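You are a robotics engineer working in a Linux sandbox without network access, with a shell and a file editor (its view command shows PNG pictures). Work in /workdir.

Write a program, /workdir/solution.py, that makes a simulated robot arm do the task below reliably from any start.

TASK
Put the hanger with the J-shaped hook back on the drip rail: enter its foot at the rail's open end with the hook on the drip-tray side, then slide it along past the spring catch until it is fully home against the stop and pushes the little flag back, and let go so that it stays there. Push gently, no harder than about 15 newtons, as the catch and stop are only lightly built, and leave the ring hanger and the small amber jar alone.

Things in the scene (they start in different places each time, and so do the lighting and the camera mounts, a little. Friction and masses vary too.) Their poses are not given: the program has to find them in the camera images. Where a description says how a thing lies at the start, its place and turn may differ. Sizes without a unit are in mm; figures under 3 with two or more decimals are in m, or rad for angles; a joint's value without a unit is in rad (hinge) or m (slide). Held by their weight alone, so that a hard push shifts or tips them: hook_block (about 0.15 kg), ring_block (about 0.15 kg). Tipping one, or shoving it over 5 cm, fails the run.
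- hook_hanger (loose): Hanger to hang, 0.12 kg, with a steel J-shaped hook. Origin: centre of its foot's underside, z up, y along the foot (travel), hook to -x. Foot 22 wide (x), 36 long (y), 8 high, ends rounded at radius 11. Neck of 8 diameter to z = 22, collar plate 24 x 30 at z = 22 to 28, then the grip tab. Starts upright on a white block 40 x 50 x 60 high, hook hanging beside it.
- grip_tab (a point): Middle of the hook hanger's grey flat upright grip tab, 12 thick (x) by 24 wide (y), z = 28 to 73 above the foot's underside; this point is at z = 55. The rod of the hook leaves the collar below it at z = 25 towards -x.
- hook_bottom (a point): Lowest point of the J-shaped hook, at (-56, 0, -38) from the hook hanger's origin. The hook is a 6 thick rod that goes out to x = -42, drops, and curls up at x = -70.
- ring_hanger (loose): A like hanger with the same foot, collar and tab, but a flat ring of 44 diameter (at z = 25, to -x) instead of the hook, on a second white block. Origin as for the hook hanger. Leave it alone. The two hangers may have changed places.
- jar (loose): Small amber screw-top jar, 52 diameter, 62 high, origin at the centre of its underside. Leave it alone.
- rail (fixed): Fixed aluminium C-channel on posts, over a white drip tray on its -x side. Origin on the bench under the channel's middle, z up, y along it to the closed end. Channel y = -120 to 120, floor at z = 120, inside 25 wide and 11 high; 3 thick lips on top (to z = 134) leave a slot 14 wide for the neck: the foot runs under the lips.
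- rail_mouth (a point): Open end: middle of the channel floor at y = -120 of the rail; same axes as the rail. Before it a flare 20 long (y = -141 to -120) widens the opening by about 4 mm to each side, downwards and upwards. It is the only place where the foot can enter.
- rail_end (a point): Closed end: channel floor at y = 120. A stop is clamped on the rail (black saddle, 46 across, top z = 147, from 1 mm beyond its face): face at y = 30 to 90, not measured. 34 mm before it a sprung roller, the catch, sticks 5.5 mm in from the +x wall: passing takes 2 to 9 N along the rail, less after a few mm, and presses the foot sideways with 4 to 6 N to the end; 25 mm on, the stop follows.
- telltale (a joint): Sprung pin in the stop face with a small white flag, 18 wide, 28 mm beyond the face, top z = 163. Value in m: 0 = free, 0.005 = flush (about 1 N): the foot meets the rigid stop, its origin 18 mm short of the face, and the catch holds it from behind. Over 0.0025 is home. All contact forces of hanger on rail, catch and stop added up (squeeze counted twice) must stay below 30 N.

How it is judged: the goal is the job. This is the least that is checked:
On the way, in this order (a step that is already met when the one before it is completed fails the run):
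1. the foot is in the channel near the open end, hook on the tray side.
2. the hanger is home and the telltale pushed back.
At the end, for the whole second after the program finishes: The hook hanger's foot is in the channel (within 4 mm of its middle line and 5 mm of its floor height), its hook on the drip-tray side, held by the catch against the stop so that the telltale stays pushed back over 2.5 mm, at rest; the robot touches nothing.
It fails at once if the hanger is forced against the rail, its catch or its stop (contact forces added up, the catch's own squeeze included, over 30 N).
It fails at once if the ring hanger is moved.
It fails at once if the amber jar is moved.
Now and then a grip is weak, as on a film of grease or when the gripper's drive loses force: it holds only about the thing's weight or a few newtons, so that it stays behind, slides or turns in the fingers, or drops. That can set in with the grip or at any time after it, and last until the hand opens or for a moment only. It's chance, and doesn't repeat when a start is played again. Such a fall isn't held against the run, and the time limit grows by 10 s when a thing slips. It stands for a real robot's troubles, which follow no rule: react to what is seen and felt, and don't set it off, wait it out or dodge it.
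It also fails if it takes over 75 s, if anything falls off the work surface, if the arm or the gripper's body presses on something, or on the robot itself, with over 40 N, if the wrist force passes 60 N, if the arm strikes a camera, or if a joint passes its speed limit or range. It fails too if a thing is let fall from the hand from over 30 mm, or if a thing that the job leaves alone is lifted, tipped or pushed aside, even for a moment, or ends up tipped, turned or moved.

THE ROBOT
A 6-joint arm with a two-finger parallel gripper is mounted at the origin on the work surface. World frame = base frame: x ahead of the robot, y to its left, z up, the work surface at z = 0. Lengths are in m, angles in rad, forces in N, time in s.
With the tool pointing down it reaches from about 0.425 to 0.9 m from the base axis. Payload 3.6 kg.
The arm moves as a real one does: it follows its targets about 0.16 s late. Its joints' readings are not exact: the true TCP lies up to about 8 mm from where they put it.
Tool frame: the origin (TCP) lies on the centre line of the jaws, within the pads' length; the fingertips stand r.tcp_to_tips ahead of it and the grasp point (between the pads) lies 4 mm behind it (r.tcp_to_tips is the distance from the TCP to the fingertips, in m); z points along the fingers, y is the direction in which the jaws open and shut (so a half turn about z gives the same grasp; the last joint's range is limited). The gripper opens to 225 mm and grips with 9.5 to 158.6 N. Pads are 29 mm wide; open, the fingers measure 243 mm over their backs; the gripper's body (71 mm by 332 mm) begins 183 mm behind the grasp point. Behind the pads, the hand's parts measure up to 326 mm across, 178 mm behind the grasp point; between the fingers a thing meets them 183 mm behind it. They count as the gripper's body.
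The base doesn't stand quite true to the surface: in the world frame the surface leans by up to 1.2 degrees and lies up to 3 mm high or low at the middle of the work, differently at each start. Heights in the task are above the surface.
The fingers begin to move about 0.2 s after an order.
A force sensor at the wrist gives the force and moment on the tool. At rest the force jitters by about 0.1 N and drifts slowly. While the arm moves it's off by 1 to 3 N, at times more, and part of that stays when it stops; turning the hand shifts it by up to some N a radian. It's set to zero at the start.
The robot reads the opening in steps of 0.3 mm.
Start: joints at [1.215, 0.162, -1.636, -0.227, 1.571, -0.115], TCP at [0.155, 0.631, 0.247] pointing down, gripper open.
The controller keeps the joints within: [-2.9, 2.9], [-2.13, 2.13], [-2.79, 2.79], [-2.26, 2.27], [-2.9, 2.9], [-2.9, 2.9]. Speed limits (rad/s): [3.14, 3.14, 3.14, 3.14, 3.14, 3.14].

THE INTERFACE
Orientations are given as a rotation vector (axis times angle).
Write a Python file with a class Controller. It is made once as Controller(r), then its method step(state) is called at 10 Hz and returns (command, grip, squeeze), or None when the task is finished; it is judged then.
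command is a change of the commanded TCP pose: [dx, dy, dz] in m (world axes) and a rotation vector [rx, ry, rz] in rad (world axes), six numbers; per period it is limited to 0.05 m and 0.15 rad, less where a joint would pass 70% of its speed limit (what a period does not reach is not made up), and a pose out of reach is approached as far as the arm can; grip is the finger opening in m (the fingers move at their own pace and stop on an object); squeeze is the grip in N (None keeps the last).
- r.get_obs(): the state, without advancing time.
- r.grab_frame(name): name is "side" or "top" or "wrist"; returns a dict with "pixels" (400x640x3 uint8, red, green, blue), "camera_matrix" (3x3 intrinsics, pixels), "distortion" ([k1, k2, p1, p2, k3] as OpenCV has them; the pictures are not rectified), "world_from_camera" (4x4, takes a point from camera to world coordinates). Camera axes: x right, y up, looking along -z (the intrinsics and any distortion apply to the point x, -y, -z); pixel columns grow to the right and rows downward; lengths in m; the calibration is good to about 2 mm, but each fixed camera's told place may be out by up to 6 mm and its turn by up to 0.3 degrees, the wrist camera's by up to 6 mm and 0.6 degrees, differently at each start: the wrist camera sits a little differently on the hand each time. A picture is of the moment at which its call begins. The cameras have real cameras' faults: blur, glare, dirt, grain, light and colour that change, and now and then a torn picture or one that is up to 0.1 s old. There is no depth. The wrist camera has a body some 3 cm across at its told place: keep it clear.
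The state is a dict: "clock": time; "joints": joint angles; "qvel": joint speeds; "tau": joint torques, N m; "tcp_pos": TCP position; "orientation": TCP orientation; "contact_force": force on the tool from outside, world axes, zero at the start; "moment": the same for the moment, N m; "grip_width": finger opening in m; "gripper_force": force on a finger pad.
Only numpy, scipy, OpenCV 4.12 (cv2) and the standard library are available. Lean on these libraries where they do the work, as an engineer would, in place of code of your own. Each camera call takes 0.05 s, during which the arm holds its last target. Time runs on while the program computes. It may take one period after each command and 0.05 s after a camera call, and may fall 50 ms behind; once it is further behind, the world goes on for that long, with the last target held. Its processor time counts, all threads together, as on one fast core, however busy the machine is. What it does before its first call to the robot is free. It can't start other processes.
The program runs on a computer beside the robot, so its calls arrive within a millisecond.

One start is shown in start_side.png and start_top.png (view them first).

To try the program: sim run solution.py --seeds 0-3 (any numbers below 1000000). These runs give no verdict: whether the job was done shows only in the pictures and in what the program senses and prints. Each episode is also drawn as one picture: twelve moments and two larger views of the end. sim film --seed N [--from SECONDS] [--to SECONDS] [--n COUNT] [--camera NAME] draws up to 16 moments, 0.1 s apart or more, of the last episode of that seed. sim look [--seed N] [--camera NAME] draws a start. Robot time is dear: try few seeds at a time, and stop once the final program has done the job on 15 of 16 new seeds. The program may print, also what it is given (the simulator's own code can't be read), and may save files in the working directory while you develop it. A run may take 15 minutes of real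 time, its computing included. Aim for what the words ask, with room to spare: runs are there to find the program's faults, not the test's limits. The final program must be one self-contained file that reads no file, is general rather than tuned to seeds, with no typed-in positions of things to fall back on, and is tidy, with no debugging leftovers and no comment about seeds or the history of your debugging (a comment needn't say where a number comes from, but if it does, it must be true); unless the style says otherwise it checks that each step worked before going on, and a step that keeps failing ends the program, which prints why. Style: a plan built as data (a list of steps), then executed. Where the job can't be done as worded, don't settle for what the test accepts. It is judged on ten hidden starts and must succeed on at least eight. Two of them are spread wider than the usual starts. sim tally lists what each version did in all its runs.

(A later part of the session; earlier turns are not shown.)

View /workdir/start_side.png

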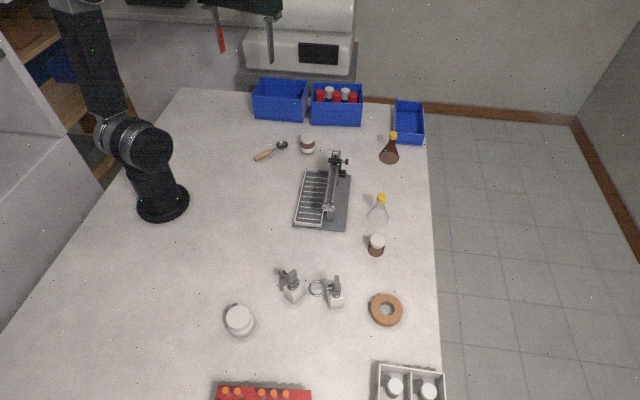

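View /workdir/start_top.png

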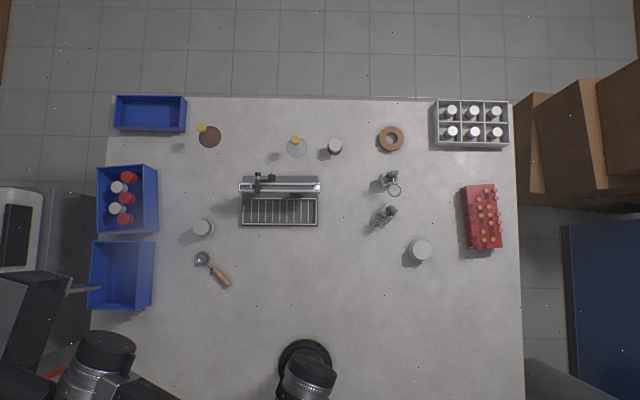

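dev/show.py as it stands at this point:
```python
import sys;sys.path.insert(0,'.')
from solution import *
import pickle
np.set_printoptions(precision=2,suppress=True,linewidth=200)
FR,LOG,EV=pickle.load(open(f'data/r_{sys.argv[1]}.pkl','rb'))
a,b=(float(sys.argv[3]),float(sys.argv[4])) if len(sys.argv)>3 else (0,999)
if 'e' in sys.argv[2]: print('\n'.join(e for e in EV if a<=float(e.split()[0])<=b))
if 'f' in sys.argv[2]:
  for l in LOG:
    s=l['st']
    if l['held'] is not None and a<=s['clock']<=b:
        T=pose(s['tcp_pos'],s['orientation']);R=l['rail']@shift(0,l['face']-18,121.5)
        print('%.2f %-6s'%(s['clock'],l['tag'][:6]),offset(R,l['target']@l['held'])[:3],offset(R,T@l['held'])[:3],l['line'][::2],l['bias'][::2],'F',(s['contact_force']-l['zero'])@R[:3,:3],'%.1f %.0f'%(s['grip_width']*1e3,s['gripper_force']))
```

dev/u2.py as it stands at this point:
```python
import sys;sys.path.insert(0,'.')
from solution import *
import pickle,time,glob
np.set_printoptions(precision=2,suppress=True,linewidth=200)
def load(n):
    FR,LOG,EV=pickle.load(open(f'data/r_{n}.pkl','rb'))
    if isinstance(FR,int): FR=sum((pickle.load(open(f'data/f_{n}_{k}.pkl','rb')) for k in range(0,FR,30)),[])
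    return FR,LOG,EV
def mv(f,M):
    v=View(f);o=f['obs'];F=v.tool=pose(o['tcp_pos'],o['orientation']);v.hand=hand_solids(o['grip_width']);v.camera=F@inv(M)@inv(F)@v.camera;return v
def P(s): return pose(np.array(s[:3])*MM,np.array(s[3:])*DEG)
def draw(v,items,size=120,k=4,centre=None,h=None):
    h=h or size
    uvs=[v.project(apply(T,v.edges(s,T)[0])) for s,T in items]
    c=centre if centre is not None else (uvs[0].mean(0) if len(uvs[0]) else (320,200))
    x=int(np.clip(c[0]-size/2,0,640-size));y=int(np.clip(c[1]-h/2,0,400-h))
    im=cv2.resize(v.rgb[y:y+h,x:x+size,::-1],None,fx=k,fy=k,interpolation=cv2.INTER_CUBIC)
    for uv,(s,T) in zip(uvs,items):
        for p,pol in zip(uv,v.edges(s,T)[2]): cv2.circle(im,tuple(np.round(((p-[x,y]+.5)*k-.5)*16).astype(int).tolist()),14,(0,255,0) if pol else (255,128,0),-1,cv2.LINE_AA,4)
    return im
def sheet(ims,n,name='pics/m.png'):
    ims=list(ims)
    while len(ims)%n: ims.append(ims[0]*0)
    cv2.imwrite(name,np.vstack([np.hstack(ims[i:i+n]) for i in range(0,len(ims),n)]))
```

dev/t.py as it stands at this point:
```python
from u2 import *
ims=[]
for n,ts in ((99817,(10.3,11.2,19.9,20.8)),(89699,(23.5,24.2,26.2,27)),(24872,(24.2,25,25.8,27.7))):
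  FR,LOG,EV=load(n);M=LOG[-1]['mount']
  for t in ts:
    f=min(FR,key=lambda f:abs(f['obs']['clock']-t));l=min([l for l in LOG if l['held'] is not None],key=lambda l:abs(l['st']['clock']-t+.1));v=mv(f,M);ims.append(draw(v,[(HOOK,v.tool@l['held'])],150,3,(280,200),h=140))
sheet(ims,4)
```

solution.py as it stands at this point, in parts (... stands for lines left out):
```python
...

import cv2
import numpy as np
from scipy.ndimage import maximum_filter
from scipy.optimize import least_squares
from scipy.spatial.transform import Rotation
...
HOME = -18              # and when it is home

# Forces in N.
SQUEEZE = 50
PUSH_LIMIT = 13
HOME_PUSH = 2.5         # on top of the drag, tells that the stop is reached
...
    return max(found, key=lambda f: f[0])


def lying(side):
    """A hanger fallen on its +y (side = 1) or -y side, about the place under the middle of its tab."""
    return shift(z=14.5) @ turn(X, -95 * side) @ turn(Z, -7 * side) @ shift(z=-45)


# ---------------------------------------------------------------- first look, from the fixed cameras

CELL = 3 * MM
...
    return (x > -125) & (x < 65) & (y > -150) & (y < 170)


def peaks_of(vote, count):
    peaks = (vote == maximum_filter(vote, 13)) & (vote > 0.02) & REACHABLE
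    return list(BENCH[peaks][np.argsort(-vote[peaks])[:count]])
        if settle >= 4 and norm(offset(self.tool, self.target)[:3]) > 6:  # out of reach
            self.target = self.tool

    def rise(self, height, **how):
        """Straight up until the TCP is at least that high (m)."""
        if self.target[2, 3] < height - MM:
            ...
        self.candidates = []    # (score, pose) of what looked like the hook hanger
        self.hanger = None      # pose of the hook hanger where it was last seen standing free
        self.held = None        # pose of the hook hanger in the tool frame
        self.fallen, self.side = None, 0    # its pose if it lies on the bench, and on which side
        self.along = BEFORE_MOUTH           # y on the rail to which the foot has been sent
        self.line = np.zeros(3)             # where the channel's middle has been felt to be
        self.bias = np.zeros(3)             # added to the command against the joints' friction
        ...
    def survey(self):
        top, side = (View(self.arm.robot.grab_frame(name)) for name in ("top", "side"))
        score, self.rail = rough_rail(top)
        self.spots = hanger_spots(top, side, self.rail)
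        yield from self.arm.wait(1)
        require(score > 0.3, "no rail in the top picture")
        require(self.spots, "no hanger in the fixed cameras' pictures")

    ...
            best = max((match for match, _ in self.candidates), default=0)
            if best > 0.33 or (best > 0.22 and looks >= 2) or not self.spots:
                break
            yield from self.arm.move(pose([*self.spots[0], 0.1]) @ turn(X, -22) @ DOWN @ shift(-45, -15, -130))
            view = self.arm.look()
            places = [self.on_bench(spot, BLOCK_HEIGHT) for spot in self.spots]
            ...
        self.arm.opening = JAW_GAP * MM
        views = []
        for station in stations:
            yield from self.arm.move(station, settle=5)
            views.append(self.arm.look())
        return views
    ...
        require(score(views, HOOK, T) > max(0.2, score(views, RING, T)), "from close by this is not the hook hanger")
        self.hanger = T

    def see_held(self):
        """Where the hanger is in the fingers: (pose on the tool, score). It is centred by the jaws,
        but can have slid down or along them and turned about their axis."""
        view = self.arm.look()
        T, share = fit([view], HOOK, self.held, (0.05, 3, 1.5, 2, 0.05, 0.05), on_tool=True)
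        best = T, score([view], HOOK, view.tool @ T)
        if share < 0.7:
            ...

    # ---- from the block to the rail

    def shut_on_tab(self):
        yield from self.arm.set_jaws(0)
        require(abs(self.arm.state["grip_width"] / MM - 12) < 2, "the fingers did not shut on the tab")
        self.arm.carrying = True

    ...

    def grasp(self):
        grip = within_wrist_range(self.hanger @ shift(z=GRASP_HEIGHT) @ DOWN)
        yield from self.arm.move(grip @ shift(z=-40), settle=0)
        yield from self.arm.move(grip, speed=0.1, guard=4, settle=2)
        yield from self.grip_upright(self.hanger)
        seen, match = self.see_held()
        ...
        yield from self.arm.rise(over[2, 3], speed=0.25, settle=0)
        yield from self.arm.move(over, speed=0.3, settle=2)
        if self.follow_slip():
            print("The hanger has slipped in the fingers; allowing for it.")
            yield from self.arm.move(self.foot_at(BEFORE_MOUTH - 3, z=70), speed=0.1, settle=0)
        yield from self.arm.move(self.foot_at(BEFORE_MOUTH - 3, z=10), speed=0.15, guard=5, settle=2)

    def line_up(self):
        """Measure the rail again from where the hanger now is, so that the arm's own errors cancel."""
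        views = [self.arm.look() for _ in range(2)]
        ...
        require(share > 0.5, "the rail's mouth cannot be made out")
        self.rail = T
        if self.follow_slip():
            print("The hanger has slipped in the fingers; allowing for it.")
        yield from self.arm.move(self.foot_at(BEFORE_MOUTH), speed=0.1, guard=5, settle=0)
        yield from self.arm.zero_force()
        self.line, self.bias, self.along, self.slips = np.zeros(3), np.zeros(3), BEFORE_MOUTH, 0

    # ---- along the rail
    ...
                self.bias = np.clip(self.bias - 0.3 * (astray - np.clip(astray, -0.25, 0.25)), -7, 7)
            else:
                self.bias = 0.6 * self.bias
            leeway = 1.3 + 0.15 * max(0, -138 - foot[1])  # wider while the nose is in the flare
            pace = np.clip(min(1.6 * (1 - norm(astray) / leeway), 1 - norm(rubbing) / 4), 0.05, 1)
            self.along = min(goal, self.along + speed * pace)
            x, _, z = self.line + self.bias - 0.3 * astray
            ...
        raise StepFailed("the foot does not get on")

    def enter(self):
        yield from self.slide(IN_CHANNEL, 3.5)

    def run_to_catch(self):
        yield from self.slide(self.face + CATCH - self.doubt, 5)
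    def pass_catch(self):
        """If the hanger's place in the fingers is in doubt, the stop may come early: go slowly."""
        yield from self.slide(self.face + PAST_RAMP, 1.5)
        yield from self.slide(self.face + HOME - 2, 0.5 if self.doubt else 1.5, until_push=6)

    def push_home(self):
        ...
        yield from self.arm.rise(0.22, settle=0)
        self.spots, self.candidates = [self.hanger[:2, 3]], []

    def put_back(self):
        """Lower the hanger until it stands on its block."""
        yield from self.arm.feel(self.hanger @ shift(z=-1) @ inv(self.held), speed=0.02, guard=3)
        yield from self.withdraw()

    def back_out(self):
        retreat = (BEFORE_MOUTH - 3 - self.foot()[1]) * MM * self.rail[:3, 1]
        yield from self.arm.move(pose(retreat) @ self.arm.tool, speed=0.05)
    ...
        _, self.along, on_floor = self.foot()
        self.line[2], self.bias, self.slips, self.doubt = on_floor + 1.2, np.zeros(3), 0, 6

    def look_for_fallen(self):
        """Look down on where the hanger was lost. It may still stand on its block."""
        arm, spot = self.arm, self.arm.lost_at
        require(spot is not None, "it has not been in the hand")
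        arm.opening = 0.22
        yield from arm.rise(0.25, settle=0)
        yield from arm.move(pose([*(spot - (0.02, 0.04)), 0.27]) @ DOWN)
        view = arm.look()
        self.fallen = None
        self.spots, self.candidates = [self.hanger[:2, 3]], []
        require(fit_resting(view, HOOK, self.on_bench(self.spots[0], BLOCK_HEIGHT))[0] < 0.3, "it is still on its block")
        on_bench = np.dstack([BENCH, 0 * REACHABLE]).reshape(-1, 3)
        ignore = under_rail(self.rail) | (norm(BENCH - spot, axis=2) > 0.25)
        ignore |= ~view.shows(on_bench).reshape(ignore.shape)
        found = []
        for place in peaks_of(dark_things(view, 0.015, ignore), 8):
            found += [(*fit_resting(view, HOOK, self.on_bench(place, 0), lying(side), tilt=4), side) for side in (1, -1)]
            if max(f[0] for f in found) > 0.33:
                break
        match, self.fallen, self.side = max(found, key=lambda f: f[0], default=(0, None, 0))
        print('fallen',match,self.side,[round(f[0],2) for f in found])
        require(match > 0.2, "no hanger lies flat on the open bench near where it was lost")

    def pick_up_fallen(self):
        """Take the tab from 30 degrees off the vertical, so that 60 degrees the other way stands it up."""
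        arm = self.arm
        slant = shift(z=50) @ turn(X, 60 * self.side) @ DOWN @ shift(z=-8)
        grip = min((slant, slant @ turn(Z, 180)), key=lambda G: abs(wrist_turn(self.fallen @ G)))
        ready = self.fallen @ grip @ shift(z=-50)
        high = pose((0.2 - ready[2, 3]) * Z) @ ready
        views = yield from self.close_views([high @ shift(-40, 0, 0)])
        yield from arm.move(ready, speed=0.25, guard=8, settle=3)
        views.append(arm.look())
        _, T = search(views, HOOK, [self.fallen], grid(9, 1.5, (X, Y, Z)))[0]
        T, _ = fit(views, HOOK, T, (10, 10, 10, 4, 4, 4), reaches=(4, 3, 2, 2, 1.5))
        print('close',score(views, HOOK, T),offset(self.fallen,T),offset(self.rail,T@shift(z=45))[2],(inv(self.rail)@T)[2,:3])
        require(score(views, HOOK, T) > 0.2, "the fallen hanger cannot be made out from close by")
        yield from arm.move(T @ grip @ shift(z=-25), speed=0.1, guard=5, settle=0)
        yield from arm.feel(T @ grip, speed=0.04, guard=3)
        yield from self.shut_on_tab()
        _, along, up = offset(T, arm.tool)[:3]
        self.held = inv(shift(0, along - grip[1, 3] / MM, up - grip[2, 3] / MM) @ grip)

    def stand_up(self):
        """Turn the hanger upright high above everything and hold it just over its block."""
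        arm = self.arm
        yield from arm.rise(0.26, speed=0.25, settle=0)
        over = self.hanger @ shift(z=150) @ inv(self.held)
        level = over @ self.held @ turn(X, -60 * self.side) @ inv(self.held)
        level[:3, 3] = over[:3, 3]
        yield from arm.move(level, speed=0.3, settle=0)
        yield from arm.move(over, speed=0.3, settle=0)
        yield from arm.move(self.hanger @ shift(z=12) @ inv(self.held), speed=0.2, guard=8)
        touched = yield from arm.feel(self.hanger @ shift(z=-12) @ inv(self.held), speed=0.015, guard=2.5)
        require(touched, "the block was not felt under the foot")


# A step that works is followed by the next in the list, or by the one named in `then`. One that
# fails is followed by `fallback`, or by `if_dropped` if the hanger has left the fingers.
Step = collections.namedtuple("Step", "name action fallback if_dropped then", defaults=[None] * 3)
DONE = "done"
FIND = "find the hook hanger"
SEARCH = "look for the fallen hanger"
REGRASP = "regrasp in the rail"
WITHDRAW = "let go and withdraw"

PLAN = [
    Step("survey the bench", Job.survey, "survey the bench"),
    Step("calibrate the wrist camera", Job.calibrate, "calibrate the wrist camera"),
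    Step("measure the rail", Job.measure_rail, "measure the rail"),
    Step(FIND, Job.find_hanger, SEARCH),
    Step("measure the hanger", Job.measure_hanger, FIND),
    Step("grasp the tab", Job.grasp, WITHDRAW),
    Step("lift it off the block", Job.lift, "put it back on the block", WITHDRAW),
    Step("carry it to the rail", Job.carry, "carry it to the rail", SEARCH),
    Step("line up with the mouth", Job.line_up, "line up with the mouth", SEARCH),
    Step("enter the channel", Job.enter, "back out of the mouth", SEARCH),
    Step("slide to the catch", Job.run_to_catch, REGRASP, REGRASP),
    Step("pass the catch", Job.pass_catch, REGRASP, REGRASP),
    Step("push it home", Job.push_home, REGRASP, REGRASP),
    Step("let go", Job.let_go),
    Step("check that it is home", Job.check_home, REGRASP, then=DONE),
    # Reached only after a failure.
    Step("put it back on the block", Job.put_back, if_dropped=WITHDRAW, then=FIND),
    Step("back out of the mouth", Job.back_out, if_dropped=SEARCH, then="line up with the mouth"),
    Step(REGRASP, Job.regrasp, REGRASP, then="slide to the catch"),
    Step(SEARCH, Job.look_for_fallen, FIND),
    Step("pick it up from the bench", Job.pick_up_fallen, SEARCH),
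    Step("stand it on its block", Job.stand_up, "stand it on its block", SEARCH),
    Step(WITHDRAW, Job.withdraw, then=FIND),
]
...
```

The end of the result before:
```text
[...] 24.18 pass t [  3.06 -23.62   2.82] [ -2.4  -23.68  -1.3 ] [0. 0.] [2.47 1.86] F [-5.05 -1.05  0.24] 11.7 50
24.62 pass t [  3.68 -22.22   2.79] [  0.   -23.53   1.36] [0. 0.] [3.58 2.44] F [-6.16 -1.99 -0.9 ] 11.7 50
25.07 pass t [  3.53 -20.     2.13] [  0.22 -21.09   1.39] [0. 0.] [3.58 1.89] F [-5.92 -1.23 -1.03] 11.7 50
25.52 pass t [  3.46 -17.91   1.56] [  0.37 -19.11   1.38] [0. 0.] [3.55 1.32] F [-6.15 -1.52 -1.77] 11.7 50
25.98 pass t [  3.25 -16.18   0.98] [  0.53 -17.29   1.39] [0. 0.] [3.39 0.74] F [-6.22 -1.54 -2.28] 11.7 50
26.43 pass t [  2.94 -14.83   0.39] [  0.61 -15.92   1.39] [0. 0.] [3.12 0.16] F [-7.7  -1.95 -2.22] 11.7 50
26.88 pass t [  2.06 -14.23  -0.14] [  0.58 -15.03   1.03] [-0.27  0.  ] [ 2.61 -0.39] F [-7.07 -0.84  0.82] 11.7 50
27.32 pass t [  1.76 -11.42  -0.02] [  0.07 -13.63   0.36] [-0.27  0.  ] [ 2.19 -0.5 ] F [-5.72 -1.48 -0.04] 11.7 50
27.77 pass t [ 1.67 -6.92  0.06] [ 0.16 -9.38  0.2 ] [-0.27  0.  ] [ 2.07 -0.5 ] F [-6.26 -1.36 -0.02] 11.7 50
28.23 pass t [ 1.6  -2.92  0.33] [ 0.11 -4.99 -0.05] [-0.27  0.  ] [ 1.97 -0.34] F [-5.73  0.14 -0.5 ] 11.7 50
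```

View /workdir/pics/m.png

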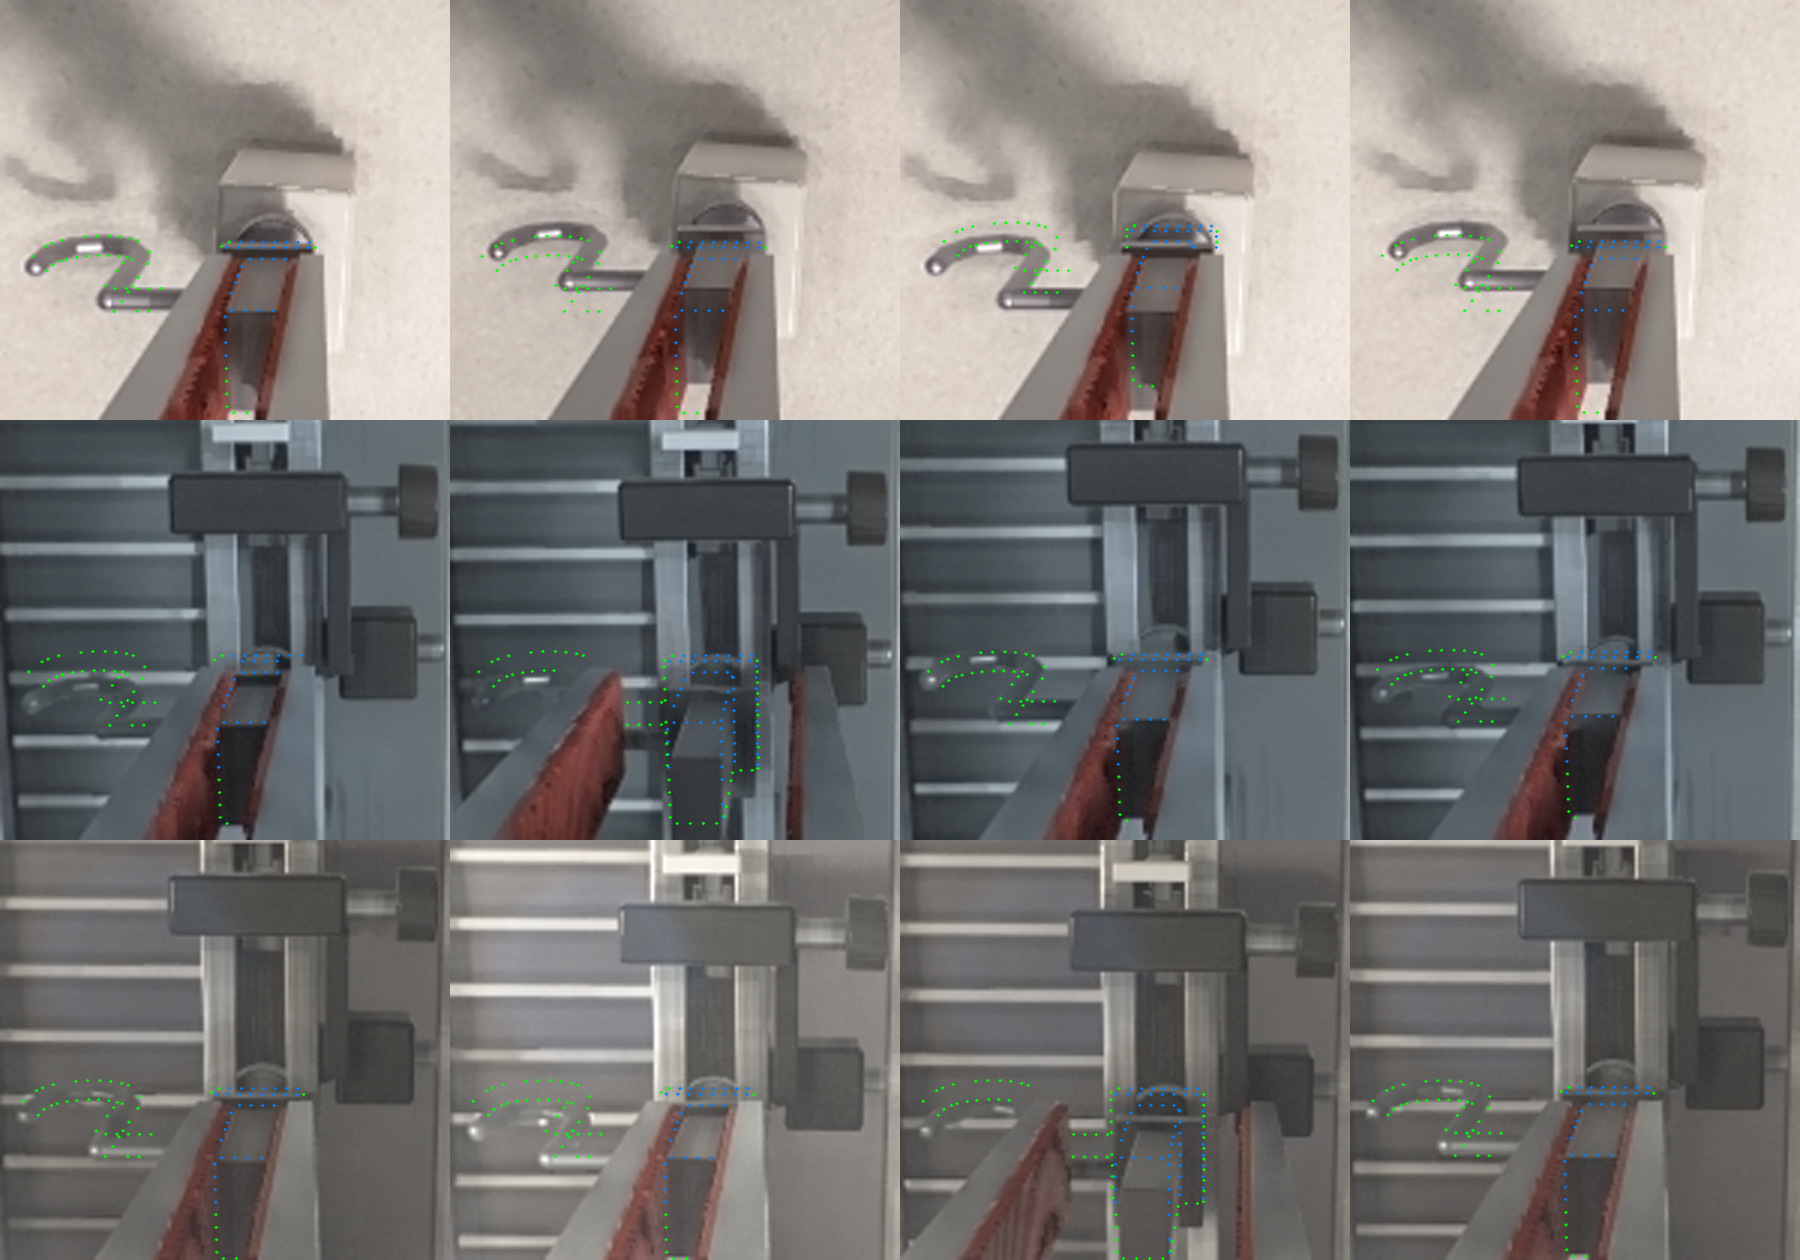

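```bash
cd /workdir; cp solution.py dev/sol_v2.py; python3 dev/show.py 89699 f 22.5 27.2 | awk 'NR%3==0' | cut -c1-14,60-; python3 - <<'E'
s=open('solution.py').read()
def rep(a,b):
    global s
    assert s.count(a)>=1,a
    s=s.replace(a,b)
def between(a,b,new):
    global s
    i=s.index(a);j=s.index(b,i) if b else len(s);s=s[:i]+new+s[j:]
rep("SQUEEZE = 50","SQUEEZE = 90");rep("TRIES = 3","TRIES = 4")
rep("leeway = 1.3 + 0.15 * max(0, -138 - foot[1])  # wider while the nose is in the flare\n            pace = np.clip(min(1.6 * (1 - norm(astray) / leeway), 1","pace = np.clip(min(1.6 - 1.2 * norm(astray), 1")
rep("        yield from self.slide(IN_CHANNEL, 3.5)\n","        yield from self.slide(OVER_TRAY, 2)\n        yield from self.slide(IN_CHANNEL, 4)\n")
rep("HOME - 2, 0.5 if","HOME - 3.5, 0.6 if")
rep("def see_held(self):","def see_held(self, height_doubt=1.5):");rep("(0.05, 3, 1.5, 2, 0.05, 0.05), on_tool=True)","(0.05, 3, height_doubt, 2, 0.05, 0.05),\n                       reaches=(3, 2, 2, 1.5), on_tool=True)")
rep('''            print("The hanger has slipped in the fingers; allowing for it.")
        yield from self.arm.move(self.foot_at(BEFORE_MOUTH), ''','''            print("The hanger has slipped in the fingers; allowing for it.")
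        seen, match = self.see_held(height_doubt=3)
        if match > 0.25 and abs(offset(self.held, seen)[2]) < 5:
            self.held = seen
        yield from self.arm.move(self.foot_at(BEFORE_MOUTH), ''')
between("    def put_back","    def back_out",'''    def put_back(self):
        """Lower the hanger until it stands on its block, and open the hand to take it afresh."""
        yield from self.arm.feel(self.hanger @ inv(self.held), speed=0.02, guard=3)
        yield from self.arm.set_jaws(JAW_GAP)

''')
rep('''        yield from self.arm.move(grip @ shift(z=-40), settle=0)
        yield from self.arm.move(grip, speed=0.1, guard=4, settle=2)''','''        if offset(self.arm.target, grip)[2] > 40:
            yield from self.arm.move(grip @ shift(z=-40), settle=0)
        yield from self.arm.move(grip, speed=0.08, guard=4, settle=2)''')
rep('Job.put_back, if_dropped=WITHDRAW, then=FIND)','Job.put_back, if_dropped=WITHDRAW, then="grasp the tab")')
between("def lying(side)","# ---------------------------------------------------------------- first look",'''# The ways a fallen hanger lies: the turn about its z that brings +y to the side it lies on, the
# height of its tab's middle line, how far it leans to the tab's end and to the hook, and the
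# tab's width as seen from above.
Lying = collections.namedtuple("Lying", "side height dip roll width")
LYING = [Lying(-90, 11, 3, 0, 24), Lying(0, 14.5, 5, -7, 12), Lying(180, 14.5, 5, 7, 12)]


def rest_pose(lying):
    """The hanger's pose about the place on the bench under its tab, which points along +y."""
    return shift(z=lying.height) @ turn(X, -90 - lying.dip) @ turn(Z, lying.roll - lying.side) @ shift(z=-45)


def lying_grip(lying, lean):
    """The tool's pose on a lying hanger, leaning that many degrees from the vertical to the tab's end."""
    return turn(Z, lying.side) @ shift(z=52) @ turn(X, 90 - lean) @ DOWN @ shift(z=-8 + 4 * (lean == 0))


''')
rep('''def peaks_of(''','''def clearance(top, rail):
    """A map over BENCH of the distance (mm) to the nearest outline of anything."""
    grey = np.log(cv2.GaussianBlur(plan_view(top, 0.03).mean(2), (0, 0), 1) + 30)
    outline = np.hypot(*np.gradient(grey)) > 0.035
    return distance_transform_edt(~(outline | under_rail(rail))) * CELL / MM


def peaks_of(''')
rep("import maximum_filter","import distance_transform_edt, maximum_filter")
rep("        self.spots = hanger_spots(top, side, self.rail)\n","        self.spots = hanger_spots(top, side, self.rail)\n        self.room = clearance(top, self.rail)\n")
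rep("        self.fallen, self.side = None, 0    # its pose if it lies on the bench, and on which side\n","        self.fallen = None      # its pose if it lies on the bench\n        self.lying = None       # and the way it lies\n        self.room = None        # map of the clear room on the bench\n")
rep('''    def shut_on_tab(self):''','''    def shut_on_tab(self, width=12):''');rep("/ MM - 12) < 2","/ MM - width) < 2")
rep('''    def rise(self''','''    def swing(self, T, **how):
        """A move between poses that point down, turning the way that keeps the last joint in range."""
        spin = wrist_turn(self.target) - wrist_turn(T)
        if abs(spin) > 2:
            half = pose(rotvec=Z * spin / 2) @ self.target
            half[:3, 3] = (self.target[:3, 3] + T[:3, 3]) / 2
            yield from self.move(half, settle=0)
        yield from self.move(T, **how)

    def rise(self''')
rep("            yield from self.arm.move(station, settle=5)","            yield from self.arm.swing(station, settle=5)")
rep("yield from self.arm.move(pose([*self.spots[0], 0.1])","yield from self.arm.swing(pose([*self.spots[0], 0.1])")
between("    def look_for_fallen","# A step that works",'''    def look_for_fallen(self):
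        """Look down on where the hanger was lost. It may still stand on its block."""
        arm, spot = self.arm, self.arm.lost_at
        require(spot is not None, "it has not been in the hand")
        arm.opening = 0.22
        yield from arm.rise(0.25, settle=0)
        yield from arm.swing(pose([*(spot - (0, 0.06)), 0.27]) @ DOWN, settle=8)
        view = arm.look()
        self.spots, self.candidates = [self.hanger[:2, 3]], []
        standing, _ = fit_resting(view, HOOK, self.on_bench(self.spots[0], BLOCK_HEIGHT))
        require(standing < 0.3, "it is still on its block")
        shown = view.shows(np.dstack([BENCH, 0 * REACHABLE]).reshape(-1, 3)).reshape(REACHABLE.shape)
        ignore = ~shown | under_rail(self.rail) | (norm(BENCH - spot, axis=2) > 0.25)
        best = 0
        for place, lying in itertools.product(peaks_of(dark_things(view, 0.015, ignore), 6), LYING):
            match, T = fit_resting(view, HOOK, self.on_bench(place, 0), rest_pose(lying), tilt=4)
            print('   fallen',place,lying.side,round(match,2))
            if match > best:
                best, self.fallen, self.lying = match, T, lying
            if best > 0.33 and lying is LYING[-1]:
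                break
        require(best > 0.22, "no hanger lies flat on the open bench near where it was lost")

    def plan_standing_up(self):
        """Choose the hanger's pose on its block, for which the hand must lean across the arm's
        plane, and a clear patch of bench from which a quarter turn takes it there."""
        if self.lying.width == 24:
            def hook_room(T):
                return self.room.flat[norm(BENCH - apply(T, -0.07 * X)[:2], axis=2).argmin()]
            outward = self.on_bench(self.hanger[:2, 3], BLOCK_HEIGHT)
            outward = outward @ turn(Z, (bearing(outward) - rotvec(outward)[2]) / DEG)
            self.hanger = max((outward @ turn(Z, a) for a in (-90, -65, -115)), key=hook_room)
        reach, distance = norm(BENCH, axis=2), norm(BENCH - self.hanger[:2, 3], axis=2) / MM
        merit = (np.minimum(self.room, 110) - 0.05 * distance) * ((reach > 0.5) & (reach < 0.72))
        at = np.unravel_index(merit.argmax(), merit.shape)
        print('patch',BENCH[at],self.room[at])
        require(self.room[at] > 75, "there is no clear patch of bench")
        heading = offset(self.rail, self.hanger @ turn(Z, self.lying.side))[5]
        return self.on_bench(BENCH[at], 0) @ turn(Z, heading) @ rest_pose(self.lying)

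    def move_fallen(self):
        """Take it from straight above, which needs the least room, and lay it on the clear patch."""
        arm, patch = self.arm, self.plan_standing_up()
        self.flip = min((WORLD, turn(Z, 180)), key=lambda flip: max(
            abs(wrist_turn(T @ lying_grip(self.lying, 0) @ flip)) for T in (self.fallen, patch)))
        grip = lying_grip(self.lying, 0) @ self.flip
        above = self.fallen @ grip @ shift(z=-150)
        views = yield from self.close_views([above @ shift(-70, 50, 0), above])
        _, T = search(views, HOOK, [self.fallen], grid(9, 1.5, (X, Y, Z)))[0]
        T, _ = fit(views, HOOK, T, (10, 10, 10, 4, 4, 4), reaches=(4, 3, 2, 2, 1.5))
        print('close',score(views, HOOK, T),offset(self.fallen,T),offset(self.rail,T@shift(z=45))[2],(inv(self.rail)@T)[2,:3])
        require(score(views, HOOK, T) > 0.2, "the fallen hanger cannot be made out from close by")
        yield from arm.move(T @ grip @ shift(z=-8), speed=0.06, guard=3, settle=0)
        yield from arm.feel(T @ grip, speed=0.02, guard=3)
        yield from self.shut_on_tab(self.lying.width)
        self.held = inv(arm.tool) @ T
        yield from arm.rise(0.19, speed=0.3, settle=0)
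        yield from arm.swing(pose(0.17 * Z) @ patch @ inv(self.held), speed=0.3, settle=0)
        yield from arm.move(pose(0.012 * Z) @ patch @ inv(self.held), speed=0.25, settle=2)
        yield from arm.feel(pose(-0.008 * Z) @ patch @ inv(self.held), speed=0.02, guard=2.5)
        self.fallen = arm.tool @ self.held
        yield from arm.set_jaws(JAW_GAP)

    def stand_up(self):
        """Take the tab again leaning 30 degrees, so that leaning 60 the other way stands the hanger up."""
        arm, grip = self.arm, lying_grip(self.lying, 30) @ self.flip
        yield from arm.move(pose(0.01 * Z) @ self.fallen @ grip, speed=0.1, settle=2)
        yield from arm.feel(self.fallen @ grip, speed=0.02, guard=3)
        yield from self.shut_on_tab(self.lying.width)
        self.held = inv(arm.tool) @ self.fallen
        yield from arm.rise(0.23, speed=0.3, settle=0)
        yield from arm.move(self.hanger @ shift(z=130) @ inv(self.held), speed=0.3, settle=0)
        yield from arm.move(self.hanger @ shift(z=12) @ inv(self.held), speed=0.2, settle=2)
        touched = yield from arm.feel(self.hanger @ shift(z=-12) @ inv(self.held), speed=0.02, guard=2.5)
        require(touched, "the block was not felt under the foot")


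''')
rep('''    Step("pick it up from the bench", Job.pick_up_fallen, SEARCH),
    Step("stand it on its block", Job.stand_up, "stand it on its block", SEARCH),''','''    Step("move it to a clear patch", Job.move_fallen, SEARCH, SEARCH),
    Step("stand it on its block", Job.stand_up, WITHDRAW, SEARCH),''')
open('solution.py','w').write(s)
E
cat > dev/t.py <<'E'
from u2 import *
import os;os.makedirs('/tmp/w',exist_ok=True);os.chdir('/tmp/w')
if not os.path.exists('data'): os.symlink('/workdir/data/drop','data')
ims=[];im2=[]
for n in (81978,62644,43403,72354):
  FR,LOG,EV=load(n);f=[f for f in FR if f['tag'][:6]=='look f'][0];v=mv(f,LOG[-1]['mount']);j=Job(None);j.rail=LOG[-1]['rail'];spot=v.tool[:2,3]+(.02,.04)
  shown=v.shows(np.dstack([BENCH,0*REACHABLE]).reshape(-1,3)).reshape(REACHABLE.shape);ig=~shown|under_rail(j.rail)|(norm(BENCH-spot,axis=2)>.25)
  r=[[fit_resting(v,HOOK,j.on_bench(p,0),rest_pose(l),4) for l in LYING] for p in peaks_of(dark_things(v,.015,ig),6)]
  print(np.array([[a[0] for a in b] for b in r]).T);b=max(sum(r,[]),key=lambda a:a[0]);ims.append(draw(v,[(HOOK,b[1])],110));print((inv(j.rail)@b[1])[2,:3],offset(j.rail,b[1]@shift(z=45))[2])
  c=clearance(View(FR[0]),j.rail);pv=plan_view(View(FR[0]),.03)[...,::-1].copy();pv[c==0]=(0,0,255);pv[c>90,1]=255;ims.append(cv2.resize(pv.astype(np.uint8),(440,440)))
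sheet(ims,4,'/workdir/pics/m.png')
E
PYTHONPATH=/workdir python3 dev/t.py
```

View /workdir/pics/m.png

```text
22.89 pass t [[0. 0.] [0. 0.] F [-0.02  0.11  0.14] 11.7 34
23.34 pass t [[0. 0.] [0. 0.] F [-1.14 -1.03  0.08] 11.7 34
23.74 regras [[ 0.  -0.8] [0. 0.] F [-1.94 -1.36  1.43] 11.7 34
24.04 regras [[ 0.  -0.8] [0. 0.] F [ 0.02 -0.13  1.07] 42.3 0
24.44 regras [[ 0.  -0.8] [0. 0.] F [-0.   -0.18  1.16] 44.0 0
24.74 regras [[ 0.  -0.8] [0. 0.] F [-0.02 -0.57  0.72] 44.0 0
25.04 regras [[ 0.  -0.8] [0. 0.] F [ 0.06 -0.31  1.43] 44.0 0
25.34 regras [[ 0.  -0.8] [0. 0.] F [ 0.25 -0.02  1.51] 44.0 0
25.64 regras [[ 0.  -0.8] [0. 0.] F [-0.17  0.08 -0.06] 44.0 0
25.94 regras [[ 0.  -0.8] [0. 0.] F [-0.76  0.03  0.16] 11.7 51
26.29 pass t [[ 0.  -0.8] [0. 0.] F [-0.2  -0.16 -0.08] 12.0 19
26.74 pass t [[ 0.  -0.8] [0. 0.] F [-0.66 -0.15  0.01] 12.0 19
27.19 regras [[ 0.  -0.8] [0. 0.] F [-0.27 -0.73  1.59] 12.0 19
Traceback (most recent call last):
  File "/workdir/dev/t.py", line 1, in <module>
    from u2 import *
  File "/workdir/dev/u2.py", line 2, in <module>
    from solution import *
  File "/workdir/solution.py", line 11, in <module>
    import cv2
ModuleNotFoundError: No module named 'cv2'
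```

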